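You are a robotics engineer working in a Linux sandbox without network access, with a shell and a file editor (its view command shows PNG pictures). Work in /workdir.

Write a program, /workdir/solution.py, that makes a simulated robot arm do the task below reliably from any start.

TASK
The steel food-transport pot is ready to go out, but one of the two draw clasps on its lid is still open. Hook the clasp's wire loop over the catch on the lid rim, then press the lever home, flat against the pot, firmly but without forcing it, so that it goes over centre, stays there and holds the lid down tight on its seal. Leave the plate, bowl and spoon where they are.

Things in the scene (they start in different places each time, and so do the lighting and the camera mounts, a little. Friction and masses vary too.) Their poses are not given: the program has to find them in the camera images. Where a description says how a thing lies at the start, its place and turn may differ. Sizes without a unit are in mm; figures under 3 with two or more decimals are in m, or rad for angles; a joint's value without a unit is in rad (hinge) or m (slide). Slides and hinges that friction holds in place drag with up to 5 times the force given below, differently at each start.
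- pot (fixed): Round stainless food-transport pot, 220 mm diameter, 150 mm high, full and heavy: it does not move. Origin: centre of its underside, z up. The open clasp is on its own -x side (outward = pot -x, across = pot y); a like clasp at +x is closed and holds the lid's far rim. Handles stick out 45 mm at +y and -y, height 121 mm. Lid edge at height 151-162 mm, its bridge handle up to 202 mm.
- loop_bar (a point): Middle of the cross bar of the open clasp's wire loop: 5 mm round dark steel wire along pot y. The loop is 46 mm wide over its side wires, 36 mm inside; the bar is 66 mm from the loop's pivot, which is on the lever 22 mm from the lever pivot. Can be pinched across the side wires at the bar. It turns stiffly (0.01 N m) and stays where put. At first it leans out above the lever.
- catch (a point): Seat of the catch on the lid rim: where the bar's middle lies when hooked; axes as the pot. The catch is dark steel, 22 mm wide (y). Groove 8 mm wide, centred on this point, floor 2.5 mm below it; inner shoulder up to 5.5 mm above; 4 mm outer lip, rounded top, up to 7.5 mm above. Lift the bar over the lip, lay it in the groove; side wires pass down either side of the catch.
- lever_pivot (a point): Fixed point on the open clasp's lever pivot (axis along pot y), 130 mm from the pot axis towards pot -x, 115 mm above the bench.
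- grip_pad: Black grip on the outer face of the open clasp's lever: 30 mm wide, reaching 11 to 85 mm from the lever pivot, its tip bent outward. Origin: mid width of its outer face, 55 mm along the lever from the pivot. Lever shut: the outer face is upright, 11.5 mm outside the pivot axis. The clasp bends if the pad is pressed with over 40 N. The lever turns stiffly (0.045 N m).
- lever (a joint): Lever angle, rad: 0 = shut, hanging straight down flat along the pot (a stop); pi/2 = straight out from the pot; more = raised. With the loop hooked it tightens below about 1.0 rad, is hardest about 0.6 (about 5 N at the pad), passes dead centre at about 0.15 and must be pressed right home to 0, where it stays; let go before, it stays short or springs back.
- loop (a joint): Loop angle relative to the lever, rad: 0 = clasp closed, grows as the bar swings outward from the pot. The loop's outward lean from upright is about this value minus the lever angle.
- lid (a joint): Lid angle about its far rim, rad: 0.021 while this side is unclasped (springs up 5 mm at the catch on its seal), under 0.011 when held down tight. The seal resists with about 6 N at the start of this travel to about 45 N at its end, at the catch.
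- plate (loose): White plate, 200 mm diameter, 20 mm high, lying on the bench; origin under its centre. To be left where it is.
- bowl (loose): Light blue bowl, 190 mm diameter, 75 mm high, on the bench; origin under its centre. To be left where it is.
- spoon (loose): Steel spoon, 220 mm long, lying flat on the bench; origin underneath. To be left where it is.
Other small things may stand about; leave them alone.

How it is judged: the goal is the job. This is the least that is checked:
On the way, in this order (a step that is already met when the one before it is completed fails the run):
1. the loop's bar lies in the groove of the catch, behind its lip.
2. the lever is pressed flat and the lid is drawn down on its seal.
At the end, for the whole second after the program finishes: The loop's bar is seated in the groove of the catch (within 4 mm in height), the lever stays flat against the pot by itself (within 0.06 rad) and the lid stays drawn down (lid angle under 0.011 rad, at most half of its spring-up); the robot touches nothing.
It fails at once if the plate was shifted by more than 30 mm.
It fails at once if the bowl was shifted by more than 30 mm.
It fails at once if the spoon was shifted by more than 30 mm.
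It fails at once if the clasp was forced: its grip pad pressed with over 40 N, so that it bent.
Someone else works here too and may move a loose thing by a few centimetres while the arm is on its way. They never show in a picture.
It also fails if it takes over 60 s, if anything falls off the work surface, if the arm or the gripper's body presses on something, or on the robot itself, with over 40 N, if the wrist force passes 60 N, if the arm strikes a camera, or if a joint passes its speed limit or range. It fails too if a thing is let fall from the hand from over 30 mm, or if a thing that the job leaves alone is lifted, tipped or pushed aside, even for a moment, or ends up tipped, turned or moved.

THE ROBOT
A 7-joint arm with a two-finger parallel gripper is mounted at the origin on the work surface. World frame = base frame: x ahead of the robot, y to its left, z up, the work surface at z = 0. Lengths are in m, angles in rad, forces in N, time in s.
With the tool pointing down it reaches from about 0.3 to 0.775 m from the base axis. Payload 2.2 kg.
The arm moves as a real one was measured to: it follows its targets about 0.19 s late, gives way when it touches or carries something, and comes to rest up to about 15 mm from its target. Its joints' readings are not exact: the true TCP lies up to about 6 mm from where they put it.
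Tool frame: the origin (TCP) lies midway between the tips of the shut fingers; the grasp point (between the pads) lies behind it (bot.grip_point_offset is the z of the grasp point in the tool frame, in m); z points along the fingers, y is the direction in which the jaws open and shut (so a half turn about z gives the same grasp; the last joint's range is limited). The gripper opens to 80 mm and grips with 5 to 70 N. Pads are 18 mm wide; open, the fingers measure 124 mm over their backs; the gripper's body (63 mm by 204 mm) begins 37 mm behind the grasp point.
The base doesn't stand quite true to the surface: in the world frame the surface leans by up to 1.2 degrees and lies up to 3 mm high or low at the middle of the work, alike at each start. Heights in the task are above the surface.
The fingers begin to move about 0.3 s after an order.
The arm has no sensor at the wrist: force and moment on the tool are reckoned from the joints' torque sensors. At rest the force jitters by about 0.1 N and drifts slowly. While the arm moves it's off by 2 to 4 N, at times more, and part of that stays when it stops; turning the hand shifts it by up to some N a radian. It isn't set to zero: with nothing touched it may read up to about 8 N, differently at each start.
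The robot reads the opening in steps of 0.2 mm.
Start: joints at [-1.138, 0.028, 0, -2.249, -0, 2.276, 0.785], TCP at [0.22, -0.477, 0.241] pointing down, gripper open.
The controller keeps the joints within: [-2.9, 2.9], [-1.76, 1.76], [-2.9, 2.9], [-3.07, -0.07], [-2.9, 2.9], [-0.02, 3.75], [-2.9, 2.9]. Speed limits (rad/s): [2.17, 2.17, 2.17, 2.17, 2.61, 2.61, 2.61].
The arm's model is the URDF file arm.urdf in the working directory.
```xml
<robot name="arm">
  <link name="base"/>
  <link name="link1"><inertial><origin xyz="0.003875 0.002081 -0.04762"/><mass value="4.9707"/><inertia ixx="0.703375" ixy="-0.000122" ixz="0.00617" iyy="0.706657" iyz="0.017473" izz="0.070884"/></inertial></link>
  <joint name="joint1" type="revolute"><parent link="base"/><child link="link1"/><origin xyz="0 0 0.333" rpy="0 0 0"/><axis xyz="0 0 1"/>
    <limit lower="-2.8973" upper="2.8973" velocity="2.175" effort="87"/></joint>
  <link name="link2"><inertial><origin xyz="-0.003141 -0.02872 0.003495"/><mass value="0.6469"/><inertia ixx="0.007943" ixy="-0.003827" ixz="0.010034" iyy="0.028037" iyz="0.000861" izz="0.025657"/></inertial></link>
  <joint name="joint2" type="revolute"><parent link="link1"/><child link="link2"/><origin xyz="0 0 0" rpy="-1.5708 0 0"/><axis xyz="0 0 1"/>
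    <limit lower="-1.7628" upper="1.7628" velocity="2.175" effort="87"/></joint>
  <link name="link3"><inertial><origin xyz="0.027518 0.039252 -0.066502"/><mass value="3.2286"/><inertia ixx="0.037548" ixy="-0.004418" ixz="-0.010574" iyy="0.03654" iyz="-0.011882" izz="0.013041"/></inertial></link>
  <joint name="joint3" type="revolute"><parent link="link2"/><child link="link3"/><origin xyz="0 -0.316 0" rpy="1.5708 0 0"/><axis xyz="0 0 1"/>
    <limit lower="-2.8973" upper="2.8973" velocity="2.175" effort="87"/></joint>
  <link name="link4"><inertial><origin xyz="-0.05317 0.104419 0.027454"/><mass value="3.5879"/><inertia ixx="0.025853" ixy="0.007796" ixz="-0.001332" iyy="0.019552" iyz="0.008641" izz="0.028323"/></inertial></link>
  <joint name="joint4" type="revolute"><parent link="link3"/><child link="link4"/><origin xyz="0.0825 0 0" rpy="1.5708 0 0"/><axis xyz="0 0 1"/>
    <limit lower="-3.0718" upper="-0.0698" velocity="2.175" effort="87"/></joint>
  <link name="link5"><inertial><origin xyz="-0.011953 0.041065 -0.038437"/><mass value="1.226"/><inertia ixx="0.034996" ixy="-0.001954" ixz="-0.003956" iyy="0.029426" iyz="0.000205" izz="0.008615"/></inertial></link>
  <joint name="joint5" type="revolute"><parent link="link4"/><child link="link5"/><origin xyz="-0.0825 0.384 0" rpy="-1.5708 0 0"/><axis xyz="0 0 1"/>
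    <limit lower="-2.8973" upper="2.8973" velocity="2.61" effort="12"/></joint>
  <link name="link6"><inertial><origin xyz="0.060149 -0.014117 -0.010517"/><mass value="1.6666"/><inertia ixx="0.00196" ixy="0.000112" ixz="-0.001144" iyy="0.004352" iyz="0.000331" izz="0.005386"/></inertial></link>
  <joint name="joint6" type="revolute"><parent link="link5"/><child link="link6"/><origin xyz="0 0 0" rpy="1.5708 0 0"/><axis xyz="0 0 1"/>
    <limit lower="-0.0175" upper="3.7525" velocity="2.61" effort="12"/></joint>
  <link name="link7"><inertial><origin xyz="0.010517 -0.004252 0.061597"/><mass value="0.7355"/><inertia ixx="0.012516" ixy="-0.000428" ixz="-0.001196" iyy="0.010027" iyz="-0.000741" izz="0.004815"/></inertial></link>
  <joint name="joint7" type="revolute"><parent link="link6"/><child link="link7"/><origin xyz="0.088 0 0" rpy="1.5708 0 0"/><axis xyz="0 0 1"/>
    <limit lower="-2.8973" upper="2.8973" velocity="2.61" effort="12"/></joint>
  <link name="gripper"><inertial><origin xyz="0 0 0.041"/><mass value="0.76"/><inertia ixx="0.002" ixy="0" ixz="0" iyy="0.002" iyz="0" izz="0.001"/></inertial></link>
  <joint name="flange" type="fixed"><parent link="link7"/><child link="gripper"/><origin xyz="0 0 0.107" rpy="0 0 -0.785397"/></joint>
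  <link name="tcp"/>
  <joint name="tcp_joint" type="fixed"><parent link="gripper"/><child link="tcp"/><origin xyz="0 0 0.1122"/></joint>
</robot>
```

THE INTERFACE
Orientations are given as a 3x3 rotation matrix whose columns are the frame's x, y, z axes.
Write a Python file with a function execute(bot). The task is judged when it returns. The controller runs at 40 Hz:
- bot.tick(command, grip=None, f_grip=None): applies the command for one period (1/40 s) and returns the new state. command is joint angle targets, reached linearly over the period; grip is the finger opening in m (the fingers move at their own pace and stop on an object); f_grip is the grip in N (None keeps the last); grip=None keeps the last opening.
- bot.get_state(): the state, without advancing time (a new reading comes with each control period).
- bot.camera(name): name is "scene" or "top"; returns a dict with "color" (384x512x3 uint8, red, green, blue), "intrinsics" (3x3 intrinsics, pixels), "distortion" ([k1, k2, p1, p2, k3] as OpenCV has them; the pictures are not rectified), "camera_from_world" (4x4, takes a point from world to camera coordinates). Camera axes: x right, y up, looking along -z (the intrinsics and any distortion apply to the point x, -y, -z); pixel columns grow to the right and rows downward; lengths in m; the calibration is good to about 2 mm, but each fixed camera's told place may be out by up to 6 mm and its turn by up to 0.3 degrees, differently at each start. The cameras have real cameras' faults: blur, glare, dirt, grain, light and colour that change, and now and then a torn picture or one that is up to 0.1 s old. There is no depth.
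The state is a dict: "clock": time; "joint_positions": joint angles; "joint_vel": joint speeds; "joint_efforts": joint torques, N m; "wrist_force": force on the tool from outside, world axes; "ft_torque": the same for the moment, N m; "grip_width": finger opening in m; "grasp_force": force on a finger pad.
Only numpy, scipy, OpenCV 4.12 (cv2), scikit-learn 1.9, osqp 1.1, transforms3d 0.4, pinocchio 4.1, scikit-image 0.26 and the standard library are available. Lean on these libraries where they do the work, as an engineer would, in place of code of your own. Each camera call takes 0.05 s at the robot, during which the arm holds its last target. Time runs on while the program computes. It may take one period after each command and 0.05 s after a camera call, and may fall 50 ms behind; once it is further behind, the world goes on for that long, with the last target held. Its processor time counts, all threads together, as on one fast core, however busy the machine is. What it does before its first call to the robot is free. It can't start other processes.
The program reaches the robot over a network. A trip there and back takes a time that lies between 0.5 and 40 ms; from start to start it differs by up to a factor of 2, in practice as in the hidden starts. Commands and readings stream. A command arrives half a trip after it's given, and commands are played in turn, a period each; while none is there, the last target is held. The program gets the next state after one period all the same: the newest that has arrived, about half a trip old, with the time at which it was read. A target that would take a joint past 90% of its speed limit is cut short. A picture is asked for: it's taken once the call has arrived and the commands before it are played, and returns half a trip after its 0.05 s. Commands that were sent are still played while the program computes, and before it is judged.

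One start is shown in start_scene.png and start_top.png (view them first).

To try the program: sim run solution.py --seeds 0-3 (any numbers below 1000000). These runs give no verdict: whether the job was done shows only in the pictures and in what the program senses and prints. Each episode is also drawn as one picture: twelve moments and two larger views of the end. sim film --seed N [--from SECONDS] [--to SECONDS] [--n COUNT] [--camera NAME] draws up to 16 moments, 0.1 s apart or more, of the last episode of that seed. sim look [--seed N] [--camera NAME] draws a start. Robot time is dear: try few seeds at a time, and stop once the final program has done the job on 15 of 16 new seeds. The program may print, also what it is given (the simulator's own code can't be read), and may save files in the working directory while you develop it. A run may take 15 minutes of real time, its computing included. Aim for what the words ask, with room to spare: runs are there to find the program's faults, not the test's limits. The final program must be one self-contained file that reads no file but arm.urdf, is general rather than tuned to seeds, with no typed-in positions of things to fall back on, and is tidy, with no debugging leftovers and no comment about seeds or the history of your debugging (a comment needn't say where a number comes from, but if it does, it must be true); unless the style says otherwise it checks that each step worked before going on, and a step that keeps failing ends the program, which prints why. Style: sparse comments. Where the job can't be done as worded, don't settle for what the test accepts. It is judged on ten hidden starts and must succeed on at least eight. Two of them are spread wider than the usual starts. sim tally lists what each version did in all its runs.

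View /workdir/start_scene.png

View /workdir/start_top.png

```bash
cd /workdir; ls -la; sim --help; cat arm.urdf | head -5; nproc; python -V
```

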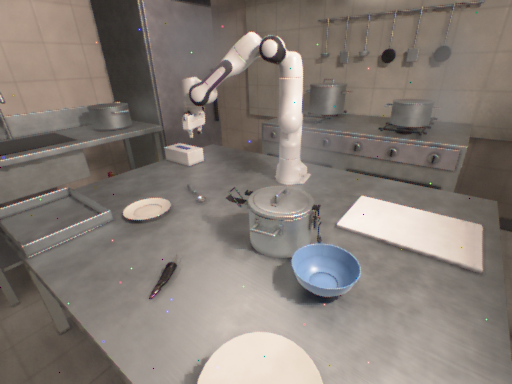

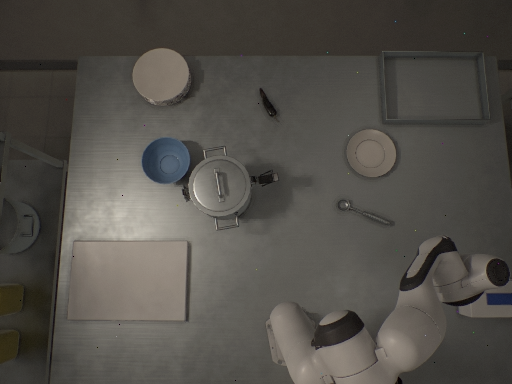

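```text
total 472
drwxr-xr-x  3 agent agent   4096 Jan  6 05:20 .
drwxr-xr-x 23 root  root    4096 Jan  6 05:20 ..
-rw-r--r--  1 agent agent   3571 Jan  1  1970 arm.urdf
drwxr-xr-x  2 agent agent   4096 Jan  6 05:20 pics
-rw-r--r--  1 agent agent 239127 Jan  1  1970 start_scene.png
-rw-r--r--  1 agent agent 224970 Jan  1  1970 start_top.png
usage: sim [-h] {run,look,film,tally} ...

positional arguments:
  {run,look,film,tally}

options:
  -h, --help            show this help message and exit
<robot name="arm">
  <link name="base"/>
  <link name="link1"><inertial><origin xyz="0.003875 0.002081 -0.04762"/><mass value="4.9707"/><inertia ixx="0.703375" ixy="-0.000122" ixz="0.00617" iyy="0.706657" iyz="0.017473" izz="0.070884"/></inertial></link>
  <joint name="joint1" type="revolute"><parent link="base"/><child link="link1"/><origin xyz="0 0 0.333" rpy="0 0 0"/><axis xyz="0 0 1"/>
    <limit lower="-2.8973" upper="2.8973" velocity="2.175" effort="87"/></joint>
4
Python 3.13.15
```

```bash
cd /workdir; for c in run look film tally; do sim $c -h; done; ls pics; python -c "
import cv2
a=cv2.imread('start_scene.png');b=cv2.imread('start_top.png');print(a.shape)
a=cv2.resize(a[160:280,210:340],None,fx=7,fy=7,interpolation=cv2.INTER_CUBIC);b=cv2.resize(b[125:245,165:295],None,fx=7,fy=7,interpolation=cv2.INTER_CUBIC)
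cv2.imwrite('/tmp/z.png',cv2.hconcat([a,b]))"
```

View /tmp/z.png

```text
usage: sim run [-h] [--seeds SEEDS] [--film] program

positional arguments:
  program

options:
  -h, --help     show this help message and exit
  --seeds SEEDS
  --film
usage: sim look [-h] [--seed SEED] [--camera CAMERA]

options:
  -h, --help       show this help message and exit
  --seed SEED
  --camera CAMERA
usage: sim film [-h] [--seed SEED] [--from START] [--to STOP] [--n N]
                [--camera CAMERA]

options:
  -h, --help       show this help message and exit
  --seed SEED
  --from START
  --to STOP
  --n N
  --camera CAMERA
usage: sim tally [-h] [program]

positional arguments:
  program

options:
  -h, --help  show this help message and exit
(384, 512, 3)
```

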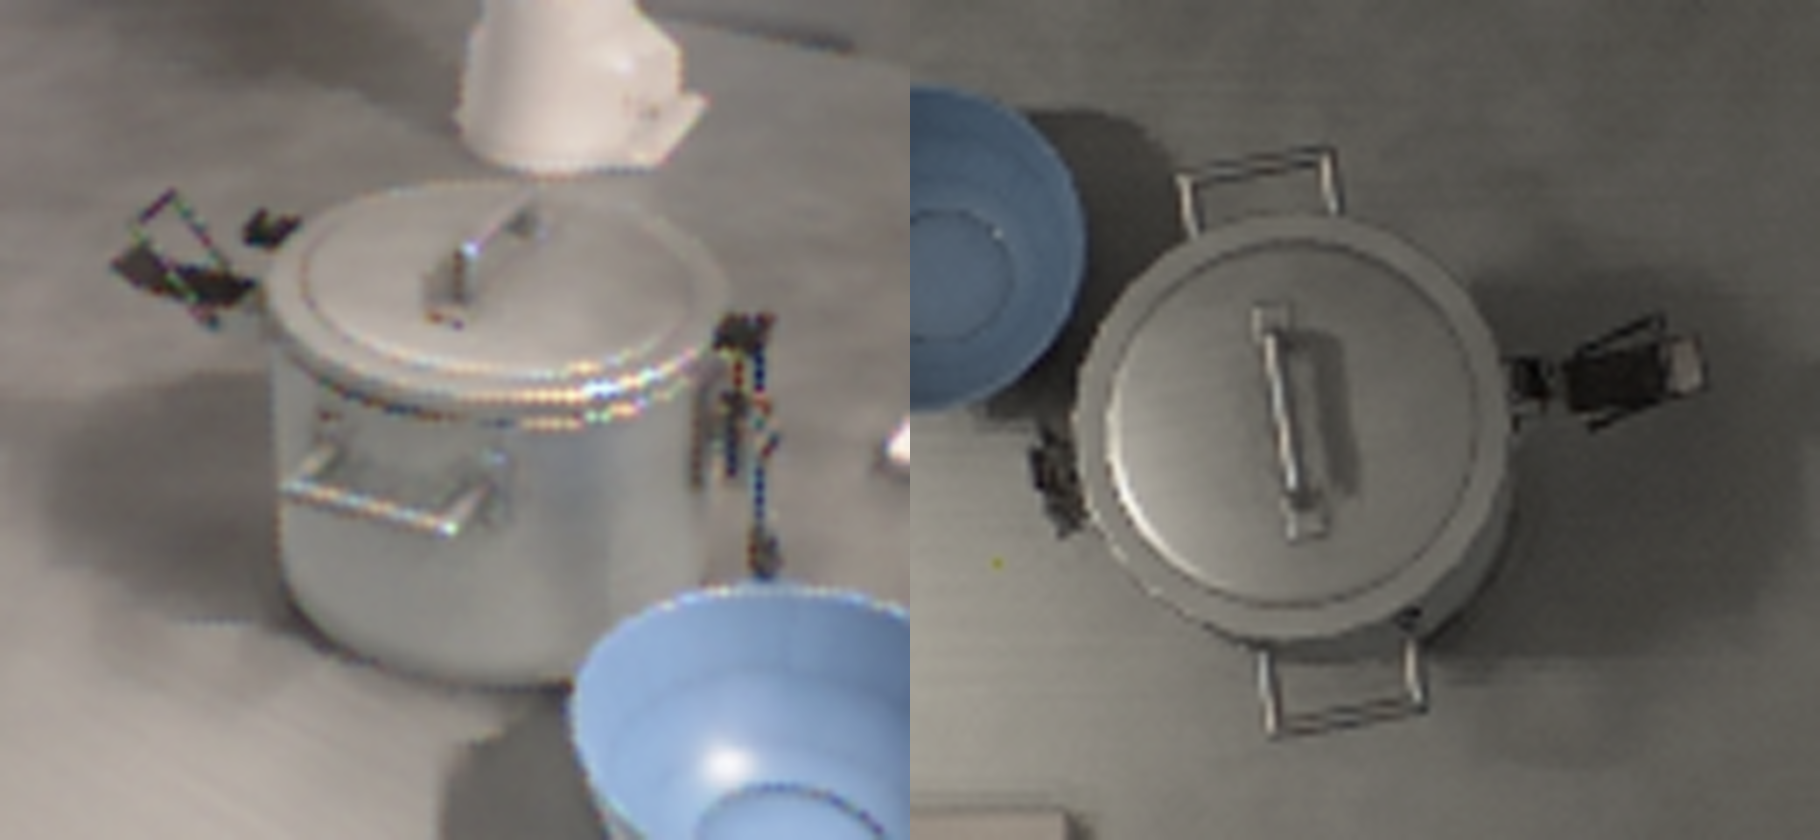

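```bash
cd /workdir; mkdir -p data; cat > grab.py <<'E'
import numpy as np, pickle, os, glob
def execute(bot):
    print([a for a in dir(bot) if not a.startswith('_')], bot.grip_point_offset)
    s=bot.get_state()
    out={'state':s,'scene':[],'top':[]}
    for i in range(6):
        for c in ('scene','top'):
            out[c].append(bot.camera(c))
    print(bot.get_state())
    for c in ('scene','top'):
        print(np.linalg.inv(out[c][0]['camera_from_world']).round(3),out[c][0]['intrinsics'],out[c][0]['distortion'])
    n=len(glob.glob('data/g*.pkl'))
    pickle.dump(out,open('data/g%02d.pkl'%n,'wb'))
E
time sim run grab.py --seeds 0-1; sim look --seed 2; ls pics data
```

```text
seed 0: ran (1.95 s)
  peaks (forces smoothed over 0.04 s; joint_speed as a share of its limit): {'wrist_N': 0.04, 'joint_speed': 0.0}
  printed:
    ['IKError', 'camera', 'get_state', 'grip_point_offset', 'tick'] -0.0088
    {'clock': 0.65, 'joint_positions': array([-1.13810137e+00,  2.81768532e-02,  1.04009592e-04, -2.25070420e+00,
           -7.37068761e-06,  2.27618984e+00,  7.85397524e-01]), 'joint_vel': array([-0.00149988, -0.00120469,  0.00310928, -0.00134902, -0.00161117,
           -0.00119925, -0.00219521]), 'joint_efforts': array([ -1.57468001, -32.19147032,  -1.57350429,  24.11609495,
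             0.20124058,   3.30864802,   0.20634665]), 'wrist_force': array([ 2.40214308,  2.85542983, -4.75223911]), 'ft_torque': array([ 0.44846552, -0.16339616,  0.10474699]), 'grasp_force': 0.0, 'grip_width': 0.080442}
    [[-0.639 -0.343  0.688  1.193]
     [ 0.769 -0.3    0.565  0.691]
     [ 0.013  0.89   0.456  0.595]
     [ 0.     0.     0.     1.   ]] [[269.36888889   0.         255.5       ]
     [  0.         269.36888889 191.5       ]
     [  0.           0.           1.        ]] [ 0.003  -0.0001  0.      0.      0.    ]
    [[ 0.011  0.988 -0.154  0.275]
     [-1.     0.011  0.002  0.111]
     [ 0.004  0.154  0.988  1.477]
     [ 0.     0.     0.     1.   ]] [[369.616        0.         258.42266667]
     [  0.         369.728      193.20133333]
     [  0.           0.           1.        ]] [ 5.900e-03 -4.444e-02 -1.500e-04 -7.000e-05  3.001e-02]
seed 1: ran (1.99 s)
  peaks (forces smoothed over 0.04 s; joint_speed as a share of its limit): {'wrist_N': 0.04, 'joint_speed': 0.0}
  printed:
    ['IKError', 'camera', 'get_state', 'grip_point_offset', 'tick'] -0.0088
    {'clock': 0.6917, 'joint_positions': array([-1.13810037e+00,  2.81668775e-02,  9.47640416e-05, -2.25070155e+00,
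            4.99106012e-06,  2.27620393e+00,  7.85397592e-01]), 'joint_vel': array([ 1.92747697e-03, -9.50300356e-04, -1.41152889e-03, -8.32780569e-04,
            2.97986356e-04,  8.12757972e-04, -5.22305080e-05]), 'joint_efforts': array([  1.28611551, -30.11157422,   1.29695803,  20.72958612,
             0.49759767,   2.11275801,   0.03203632]), 'wrist_force': array([-0.08066632, -4.08959974, -1.27584615]), 'ft_torque': array([-0.0061523 ,  0.01161072, -0.05555011]), 'grasp_force': 0.0, 'grip_width': 0.080442}
    [[-0.665 -0.36   0.655  1.177]
     [ 0.747 -0.303  0.592  0.712]
     [-0.014  0.882  0.471  0.596]
     [ 0.     0.     0.     1.   ]] [[269.36888889   0.         255.5       ]
     [  0.         269.36888889 191.5       ]
     [  0.           0.           1.        ]] [ 0.003  -0.0001  0.      0.      0.    ]
    [[ 0.014  0.987 -0.159  0.274]
     [-1.     0.018  0.023  0.132]
     [ 0.025  0.159  0.987  1.459]
     [ 0.     0.     0.     1.   ]] [[369.616        0.         258.42266667]
     [  0.         369.728      193.20133333]
     [  0.           0.           1.        ]] [ 5.900e-03 -4.444e-02 -1.500e-04 -7.000e-05  3.001e-02]
2 run
picture: /workdir/pics/look_1.png
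data:
g00.pkl
g01.pkl

pics:
look_1.png

real	0m4.861s
user	0m0.020s
sys	0m0.007s
```

```bash
cd /workdir; for s in 3 4 5 6 7 8 9 10 11 12 13 14; do sim look --seed $s --camera top; done; ls pics; python -c "
import cv2
print(cv2.imread('pics/look_1.png').shape,cv2.imread('pics/look_2.png').shape)"; sim tally
```

View /workdir/pics/look_1.png

```text
picture: /workdir/pics/look_2.png
picture: /workdir/pics/look_3.png
picture: /workdir/pics/look_4.png
picture: /workdir/pics/look_5.png
picture: /workdir/pics/look_6.png
picture: /workdir/pics/look_7.png
picture: /workdir/pics/look_8.png
picture: /workdir/pics/look_9.png
picture: /workdir/pics/look_10.png
picture: /workdir/pics/look_11.png
picture: /workdir/pics/look_12.png
picture: /workdir/pics/look_13.png
look_1.png
look_10.png
look_11.png
look_12.png
look_13.png
look_2.png
look_3.png
look_4.png
look_5.png
look_6.png
look_7.png
look_8.png
look_9.png
(384, 512, 3) (384, 512, 3)
version 1, grab.py: 2 runs, on seeds 0-1; peak wrist force 0 N, highest fall 0 mm, largest shift of a thing to be left alone 0 mm
The program as it stands hasn't run.
```

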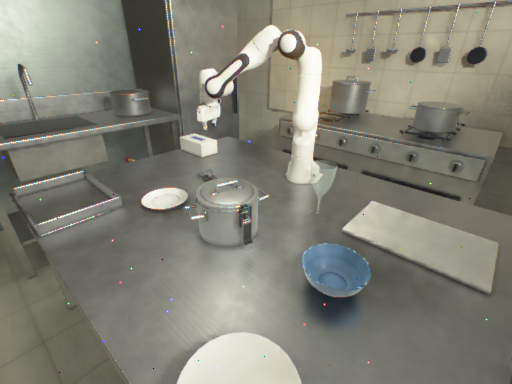

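```bash
cd /workdir; python -c "
import cv2,numpy as np
I=[cv2.resize(cv2.imread('pics/look_%d.png'%i)[60:300,110:410],None,fx=1.6,fy=1.6,interpolation=cv2.INTER_CUBIC) for i in range(2,14)]
cv2.imwrite('/tmp/z.png',cv2.vconcat([cv2.hconcat(I[k*4:k*4+4]) for k in range(3)]))"
```

View /tmp/z.png

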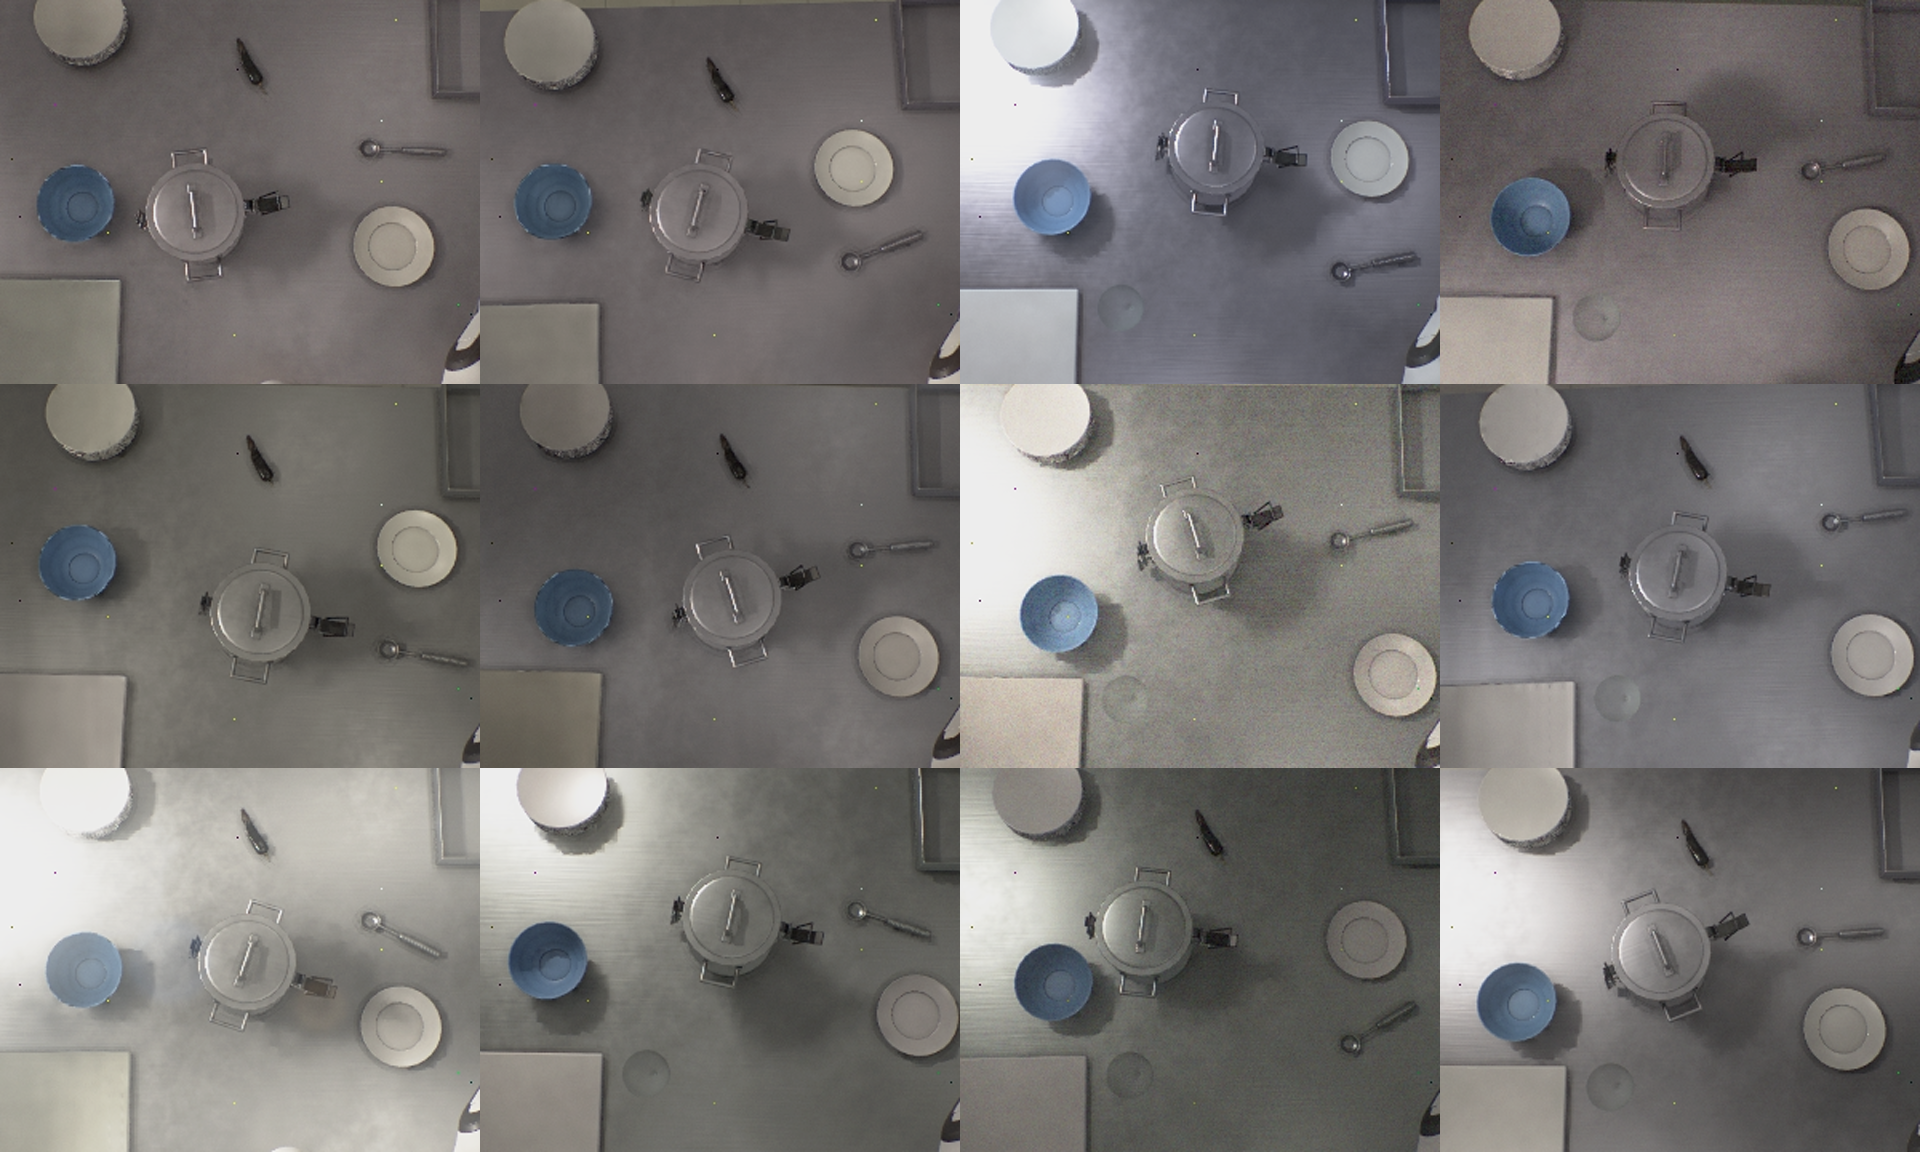

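```bash
cd /workdir; sed -i '/print/d' grab.py; sed -i '/^    for c in (.scene.,.top.):$/d' grab.py; cat grab.py; sim run grab.py --seeds 2-15 | tail -3; cat > /tmp/v.py <<'E'
import cv2,numpy as np,pickle
for cam in ('top','scene'):
  T=[]
  for i in range(16):
    d=pickle.load(open('data/g%02d.pkl'%i,'rb'))
    im=np.median([f['color'] for f in d[cam]],0).astype(np.uint8)[...,::-1]
    c=im[110:260,165:345] if cam=='top' else im[140:290,160:340]
    T.append(cv2.resize(c,None,fx=2.7,fy=2.7,interpolation=cv2.INTER_CUBIC))
  cv2.imwrite('/tmp/%s.png'%cam,cv2.vconcat([cv2.hconcat(T[k*4:k*4+4]) for k in range(4)]))
E
python /tmp/v.py
```

View /tmp/scene.png

View /tmp/top.png

```text
import numpy as np, pickle, os, glob
def execute(bot):
    s=bot.get_state()
    out={'state':s,'scene':[],'top':[]}
    for i in range(6):
        for c in ('scene','top'):
            out[c].append(bot.camera(c))
    n=len(glob.glob('data/g*.pkl'))
    pickle.dump(out,open('data/g%02d.pkl'%n,'wb'))
seed 15: ran (1.97 s)
  peaks (forces smoothed over 0.04 s; joint_speed as a share of its limit): {'wrist_N': 0.04, 'joint_speed': 0.0}
14 run
```

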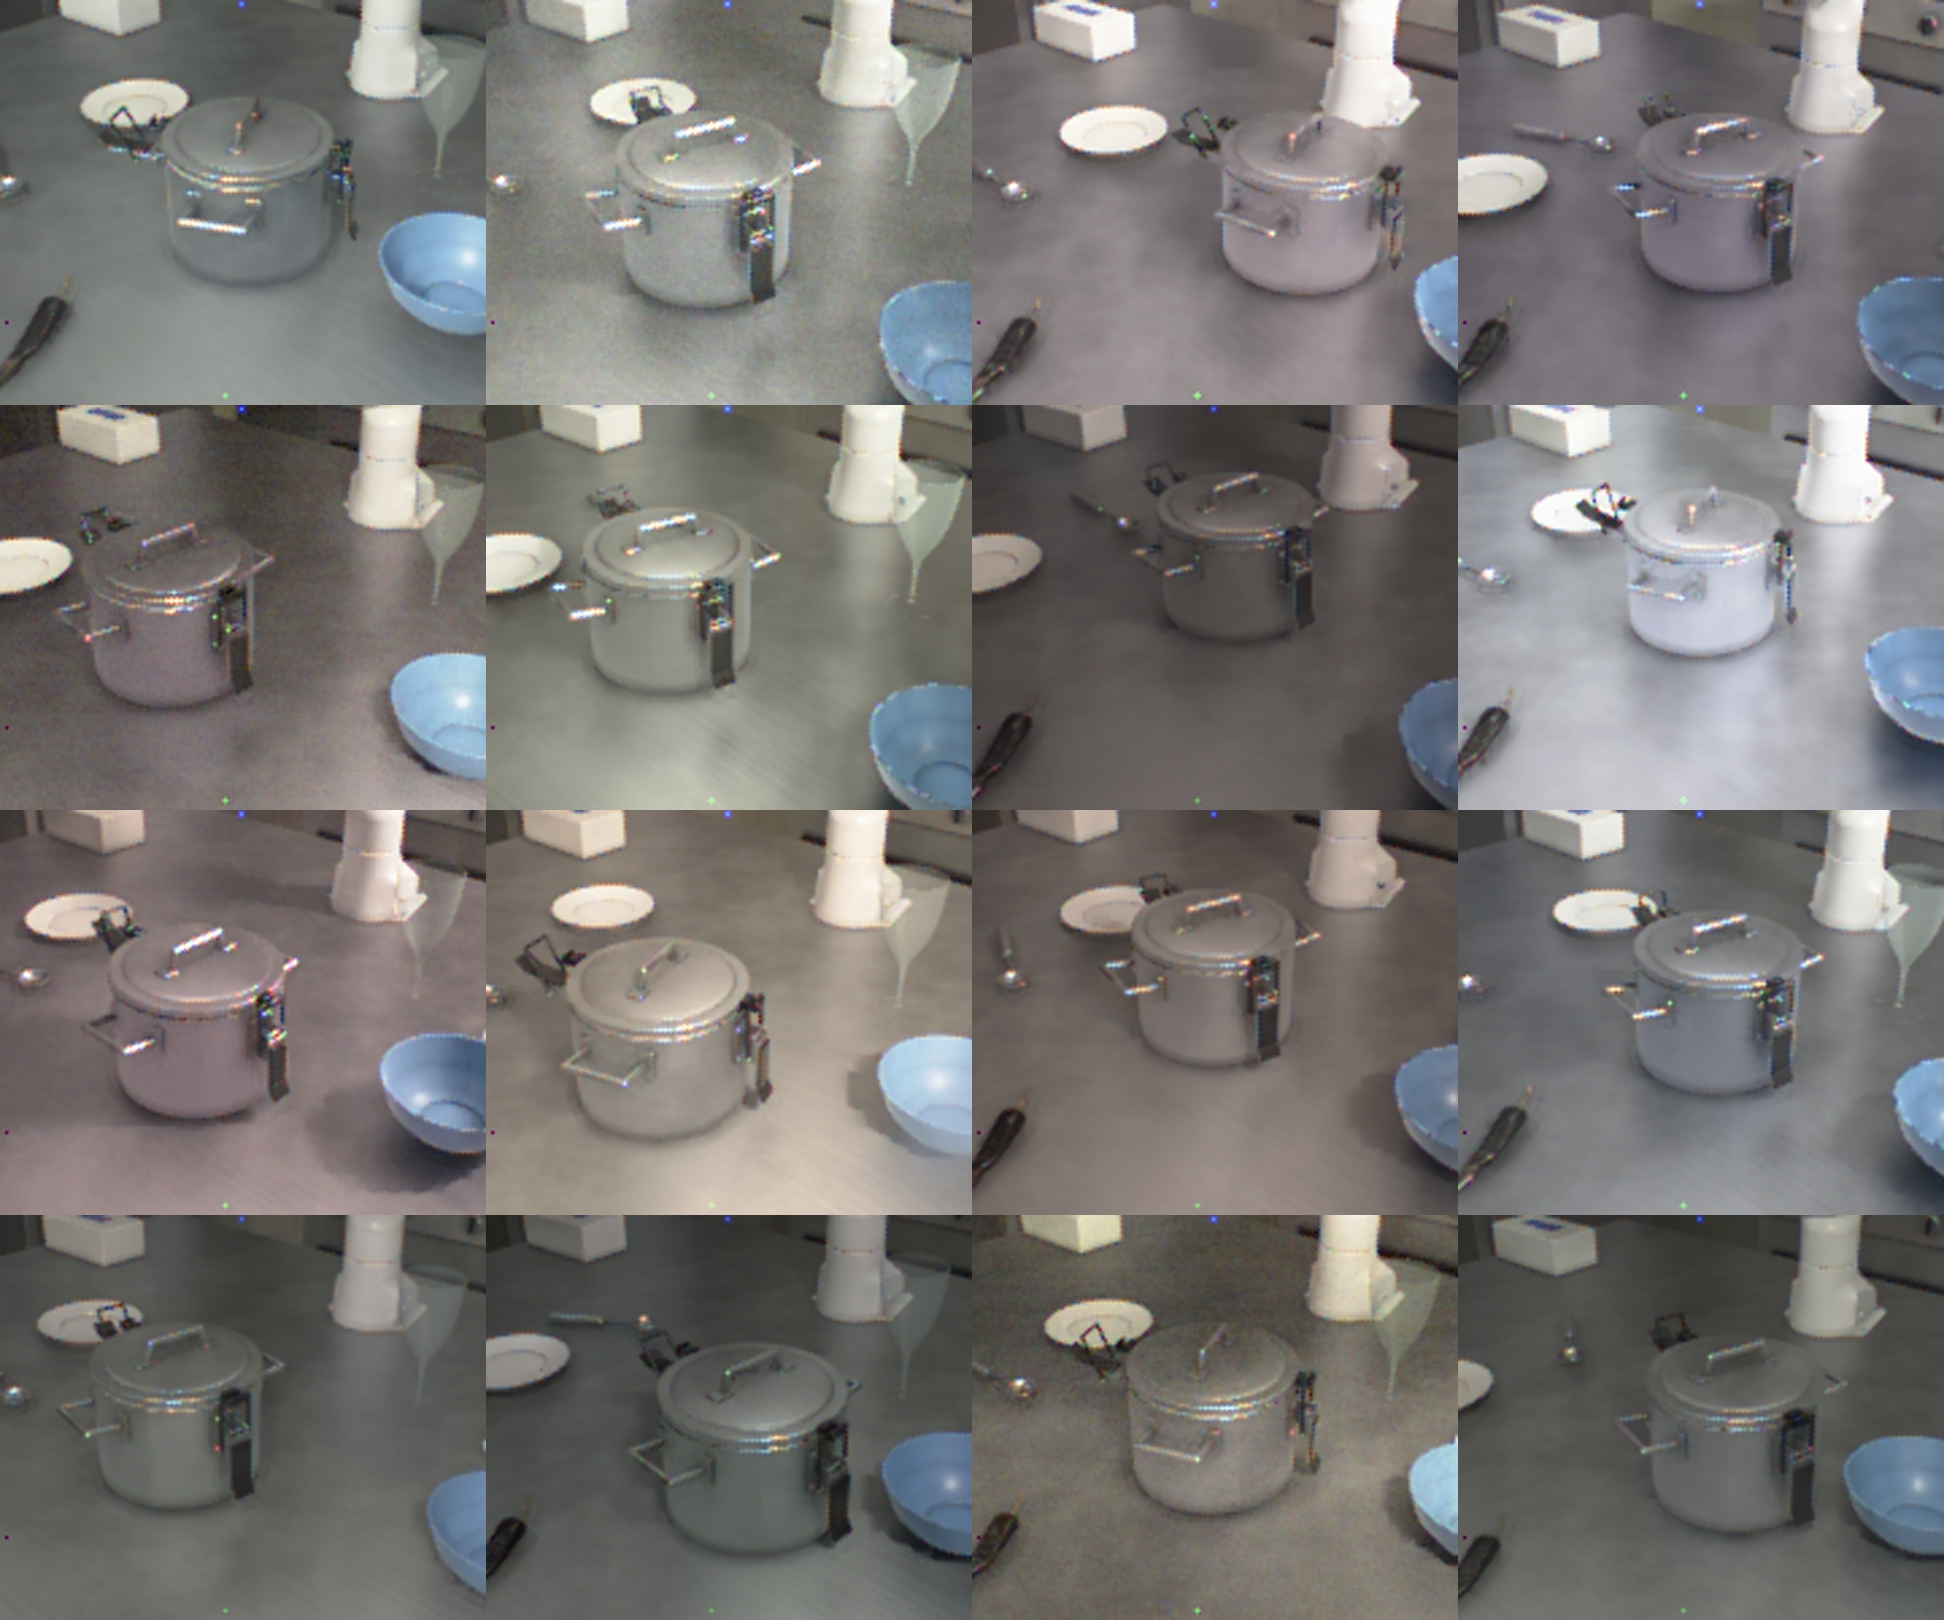

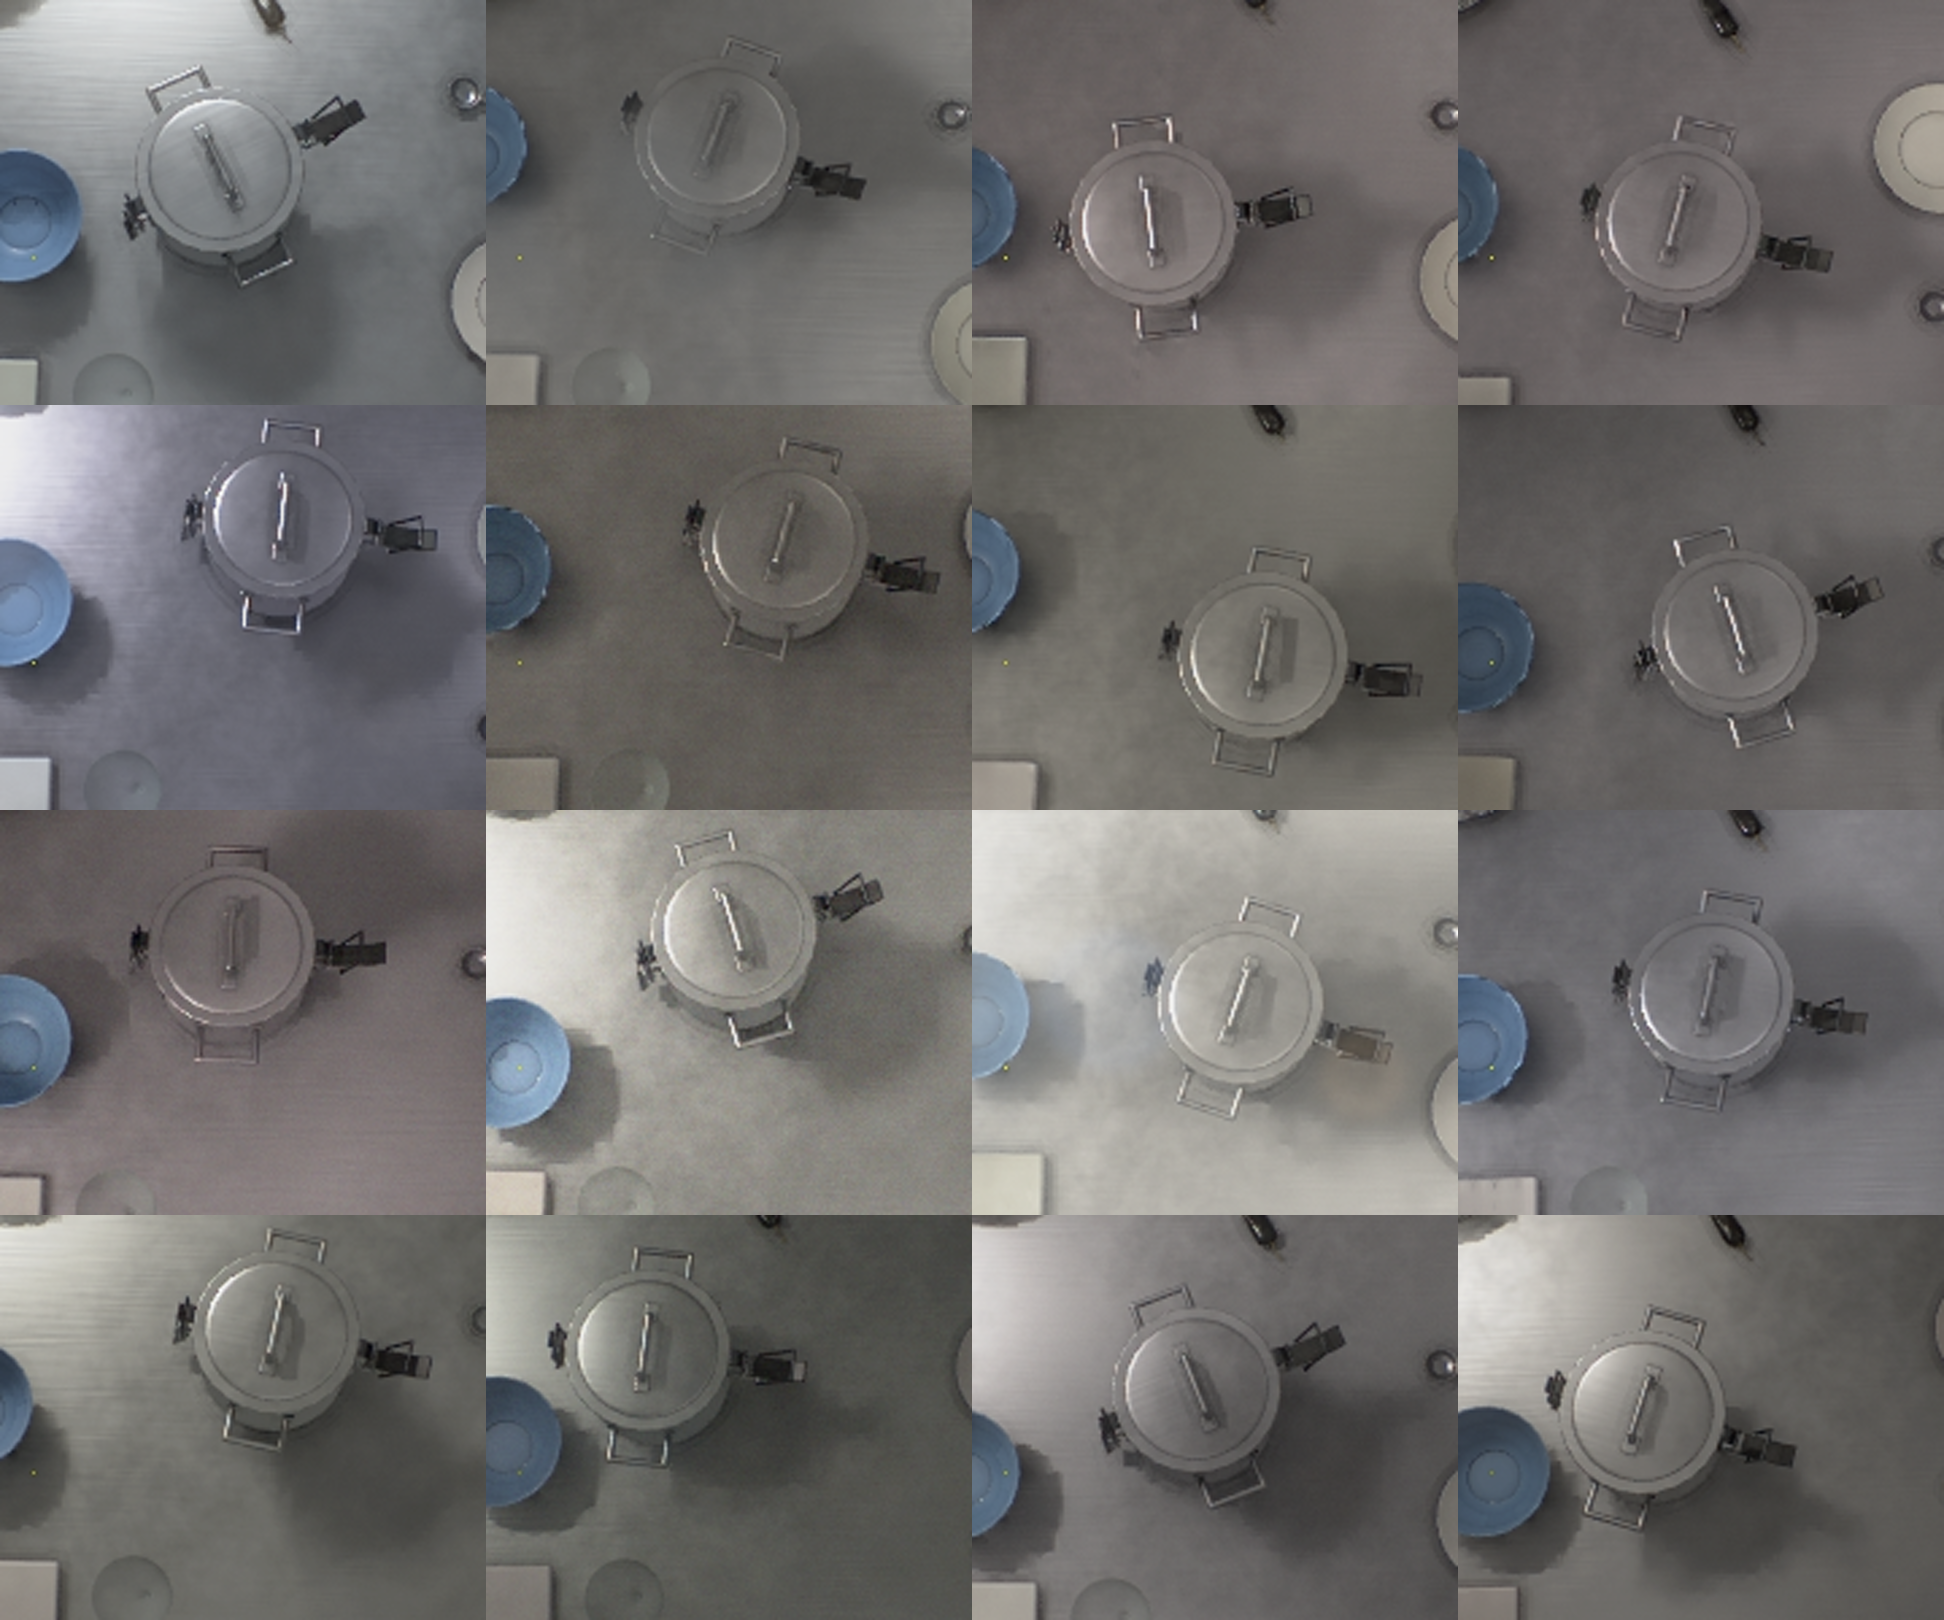

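```bash
cd /workdir; cat > /tmp/p1.py <<'E'
import cv2,numpy as np,pickle
from scipy.ndimage import map_coordinates
from scipy.signal import fftconvolve
def load(i,cam):
    d=pickle.load(open('/workdir/data/g%02d.pkl'%i,'rb'))[cam]
    g=np.median([cv2.cvtColor(f['color'],cv2.COLOR_RGB2GRAY) for f in d],0).astype(np.float32)
    return g,d[0]
def proj(c,P):
    T=c['camera_from_world'];p=P@T[:3,:3].T+T[:3,3]
    x=p[...,0]/-p[...,2];y=p[...,1]/p[...,2];k1,k2,p1,p2,k3=c['distortion'];r=x*x+y*y
    f=1+r*(k1+r*(k2+r*k3));K=c['intrinsics']
    return K[0,0]*(x*f+2*p1*x*y+p2*(r+2*x*x))+K[0,2],K[1,1]*(y*f+p1*(r+2*y*y)+2*p2*x*y)+K[1,2]
def samp(g,c,P,o=1):
    u,v=proj(c,P);return map_coordinates(g,[v,u],order=o,mode='nearest')
if __name__=='__main__':
  import sys
  T=[];prof=[]
  for i in range(16):
    g,c=load(i,'top');L=np.log(g+5)
    s=.003;X,Y=np.meshgrid(np.arange(.2,.95,s),np.arange(-.5,.6,s))
    R=samp(L,c,np.dstack([X,Y,X*0+.16]))
    G=cv2.Sobel(R,-1,1,0)+1j*cv2.Sobel(R,-1,0,1);D=G*G/(abs(G)**2+.1**2)
    k=np.arange(-42,43)*s;Z=k[None]+1j*k[:,None];r=abs(Z)+1e-9
    K=(np.exp(-((r-.114)/.003)**2)+np.exp(-((r-.098)/.004)**2))*np.conj(Z/r)**2
    S=fftconvolve(D,K,'same').real/abs(K).sum();j=np.unravel_index(S.argmax(),S.shape)
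    x,y=X[j],Y[j];S2=np.where(np.hypot(X-x,Y-y)>.05,S,0)
    print(i,round(x,3),round(y,3),S.max().round(2),S2.max().round(2))
    a,r=np.meshgrid(np.radians(np.arange(0,360,.4)),np.arange(.07,.24,.00075))
    P=samp(g,c,np.dstack([x+r*np.cos(a),y+r*np.sin(a),a*0+.16]),3)
    T.append(np.clip(P/np.median(P)*120,0,255))
  cv2.imwrite('/tmp/z.png',cv2.vconcat([cv2.hconcat(T[k*2:k*2+2]) for k in range(8)]))
E
python /tmp/p1.py
```

View /tmp/z.png

```text
0 0.383 -0.239 0.56 0.54
1 0.314 -0.236 0.53 0.49
2 0.467 0.199 0.65 0.58
3 0.503 0.142 0.58 0.55
4 0.632 0.058 0.51 0.5
5 0.596 -0.254 0.59 0.46
6 0.455 0.076 0.63 0.57
7 0.482 0.079 0.64 0.58
8 0.62 0.133 0.62 0.52
9 0.644 0.13 0.54 0.54
10 0.503 0.106 0.56 0.53
11 0.332 -0.29 0.58 0.57
12 0.395 -0.311 0.56 0.56
13 0.605 0.247 0.57 0.52
14 0.569 0.169 0.59 0.56
15 0.539 0.202 0.61 0.55
[ WARN:0@1.635] global loadsave.cpp:1063 imwrite_ Unsupported depth image for selected encoder is fallbacked to CV_8U.
```

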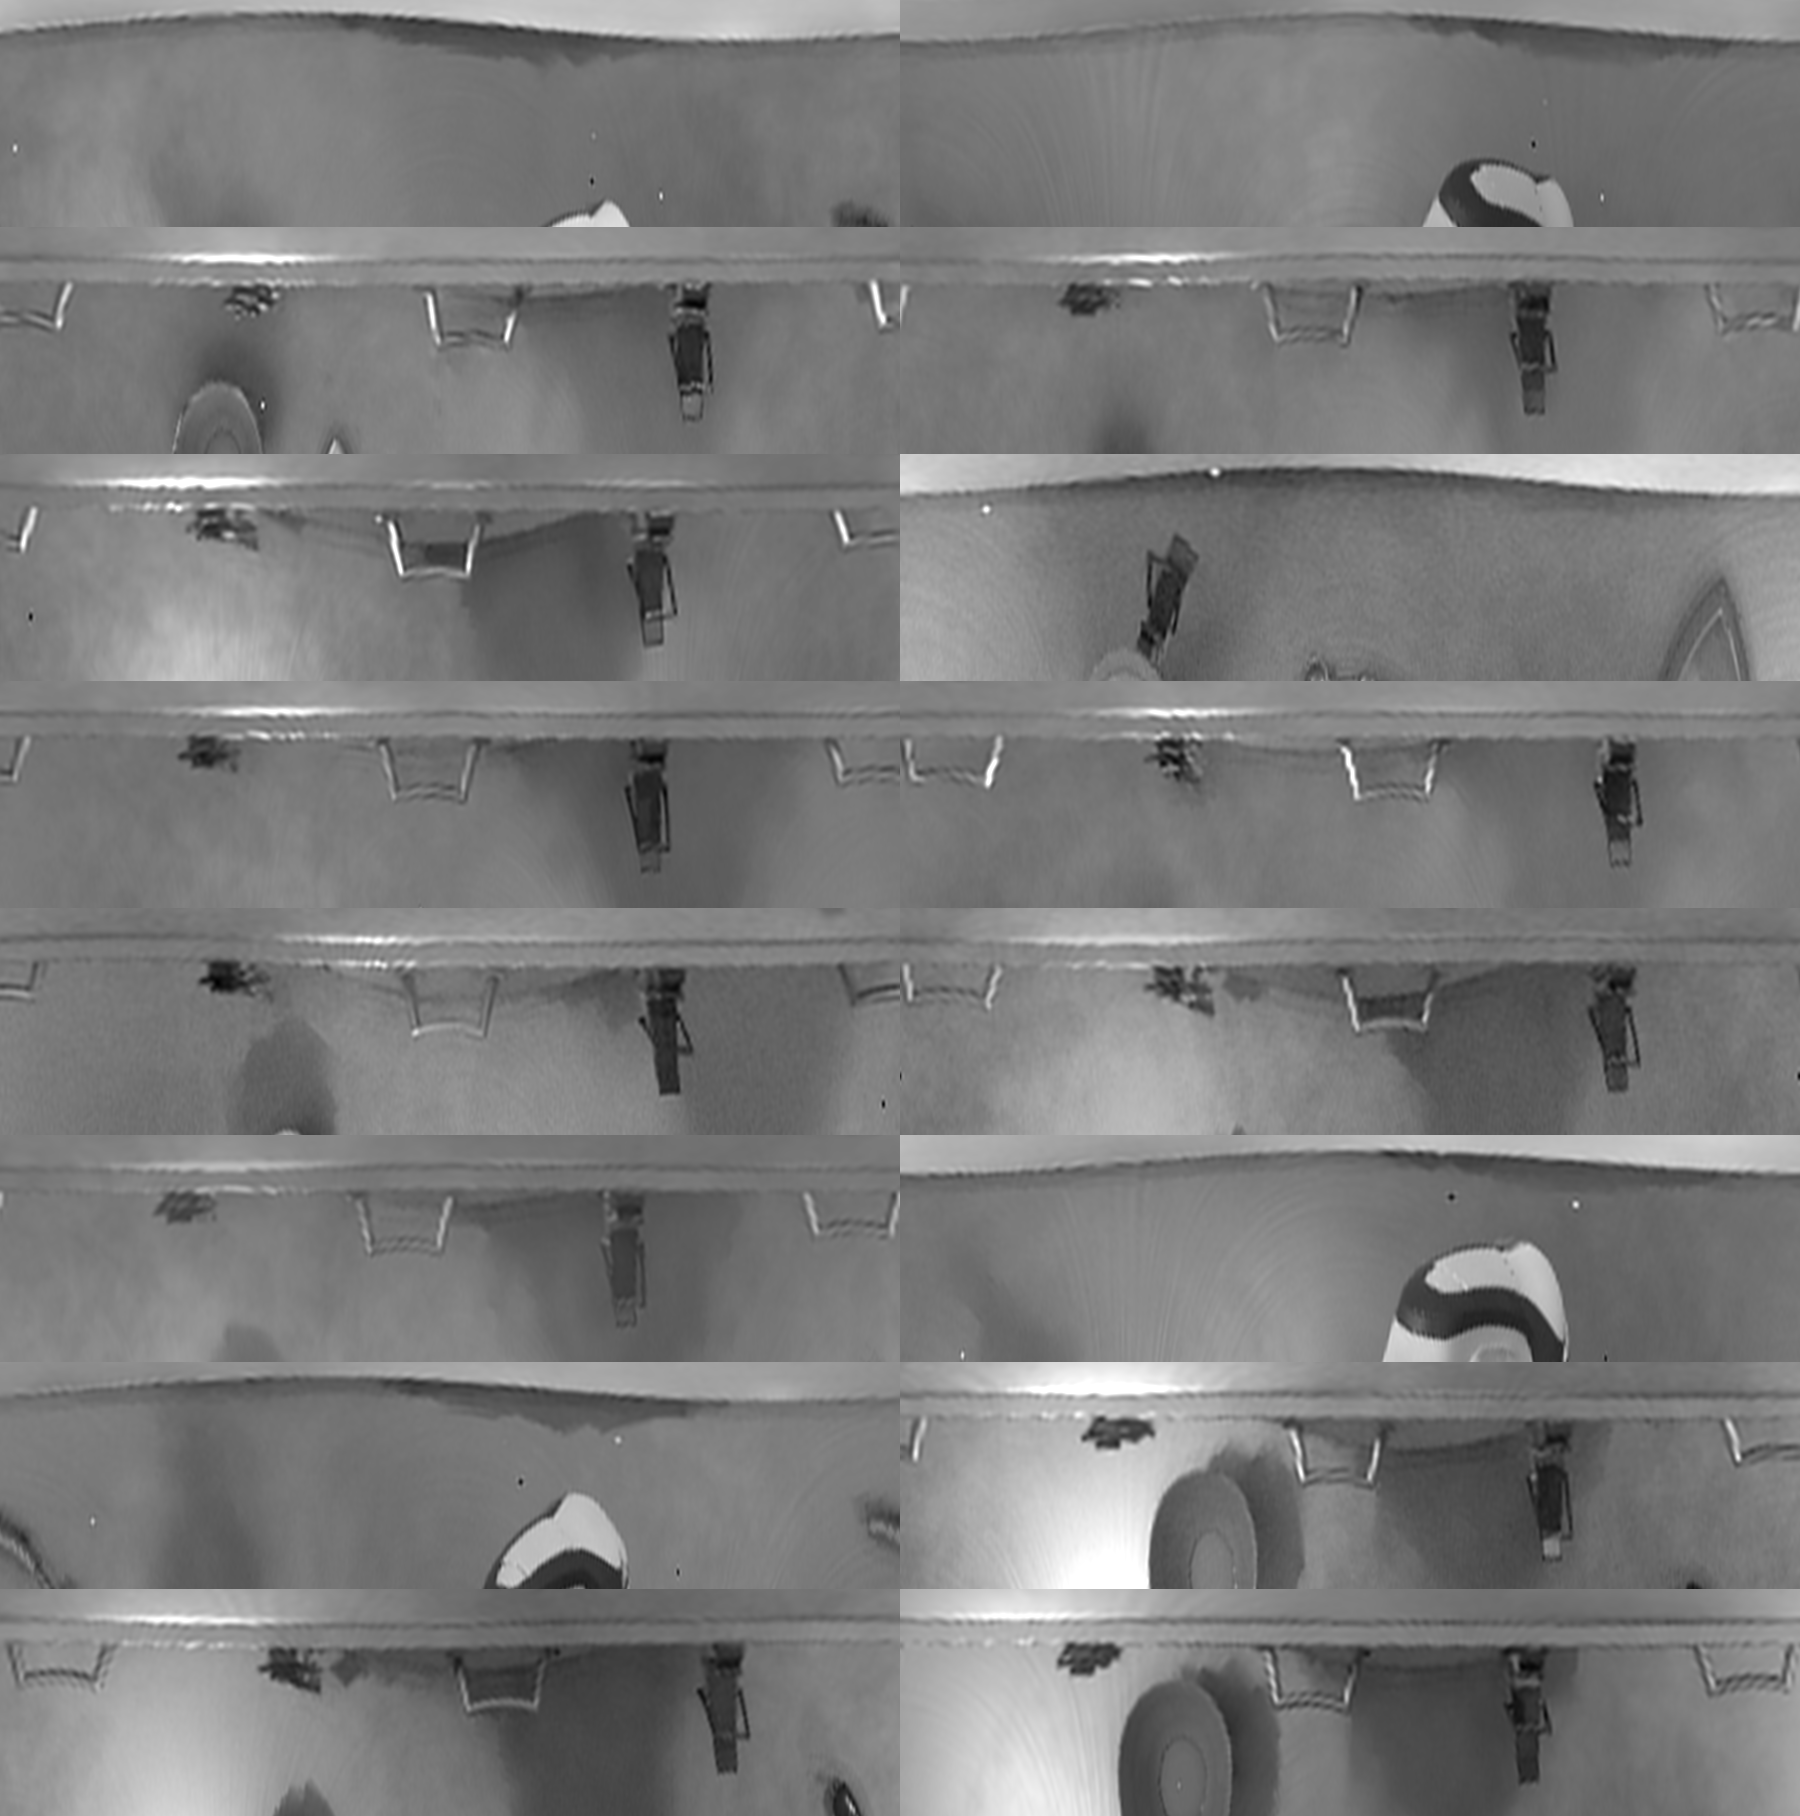

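```bash
cd /workdir; ls pics; sim film --seed 2 --n 2; sim film --seed 2 --n 1 --camera foo; sim look --seed 2 --camera foo; ls -la pics | tail -8
```

```text
look_1.png
look_10.png
look_11.png
look_12.png
look_13.png
look_2.png
look_3.png
look_4.png
look_5.png
look_6.png
look_7.png
look_8.png
look_9.png
picture: /workdir/pics/part_0_2.png
-rw-r--r-- 1 agent agent 224643 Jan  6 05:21 look_3.png
-rw-r--r-- 1 agent agent 220441 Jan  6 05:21 look_4.png
-rw-r--r-- 1 agent agent 334358 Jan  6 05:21 look_5.png
-rw-r--r-- 1 agent agent 226265 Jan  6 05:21 look_6.png
-rw-r--r-- 1 agent agent 236837 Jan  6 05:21 look_7.png
-rw-r--r-- 1 agent agent 361976 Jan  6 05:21 look_8.png
-rw-r--r-- 1 agent agent 257629 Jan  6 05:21 look_9.png
-rw-r--r-- 1 agent agent 359908 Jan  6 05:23 part_0_2.png
refused: cameras: scene, top
refused: cameras: scene, top
```

View /workdir/pics/part_0_2.png

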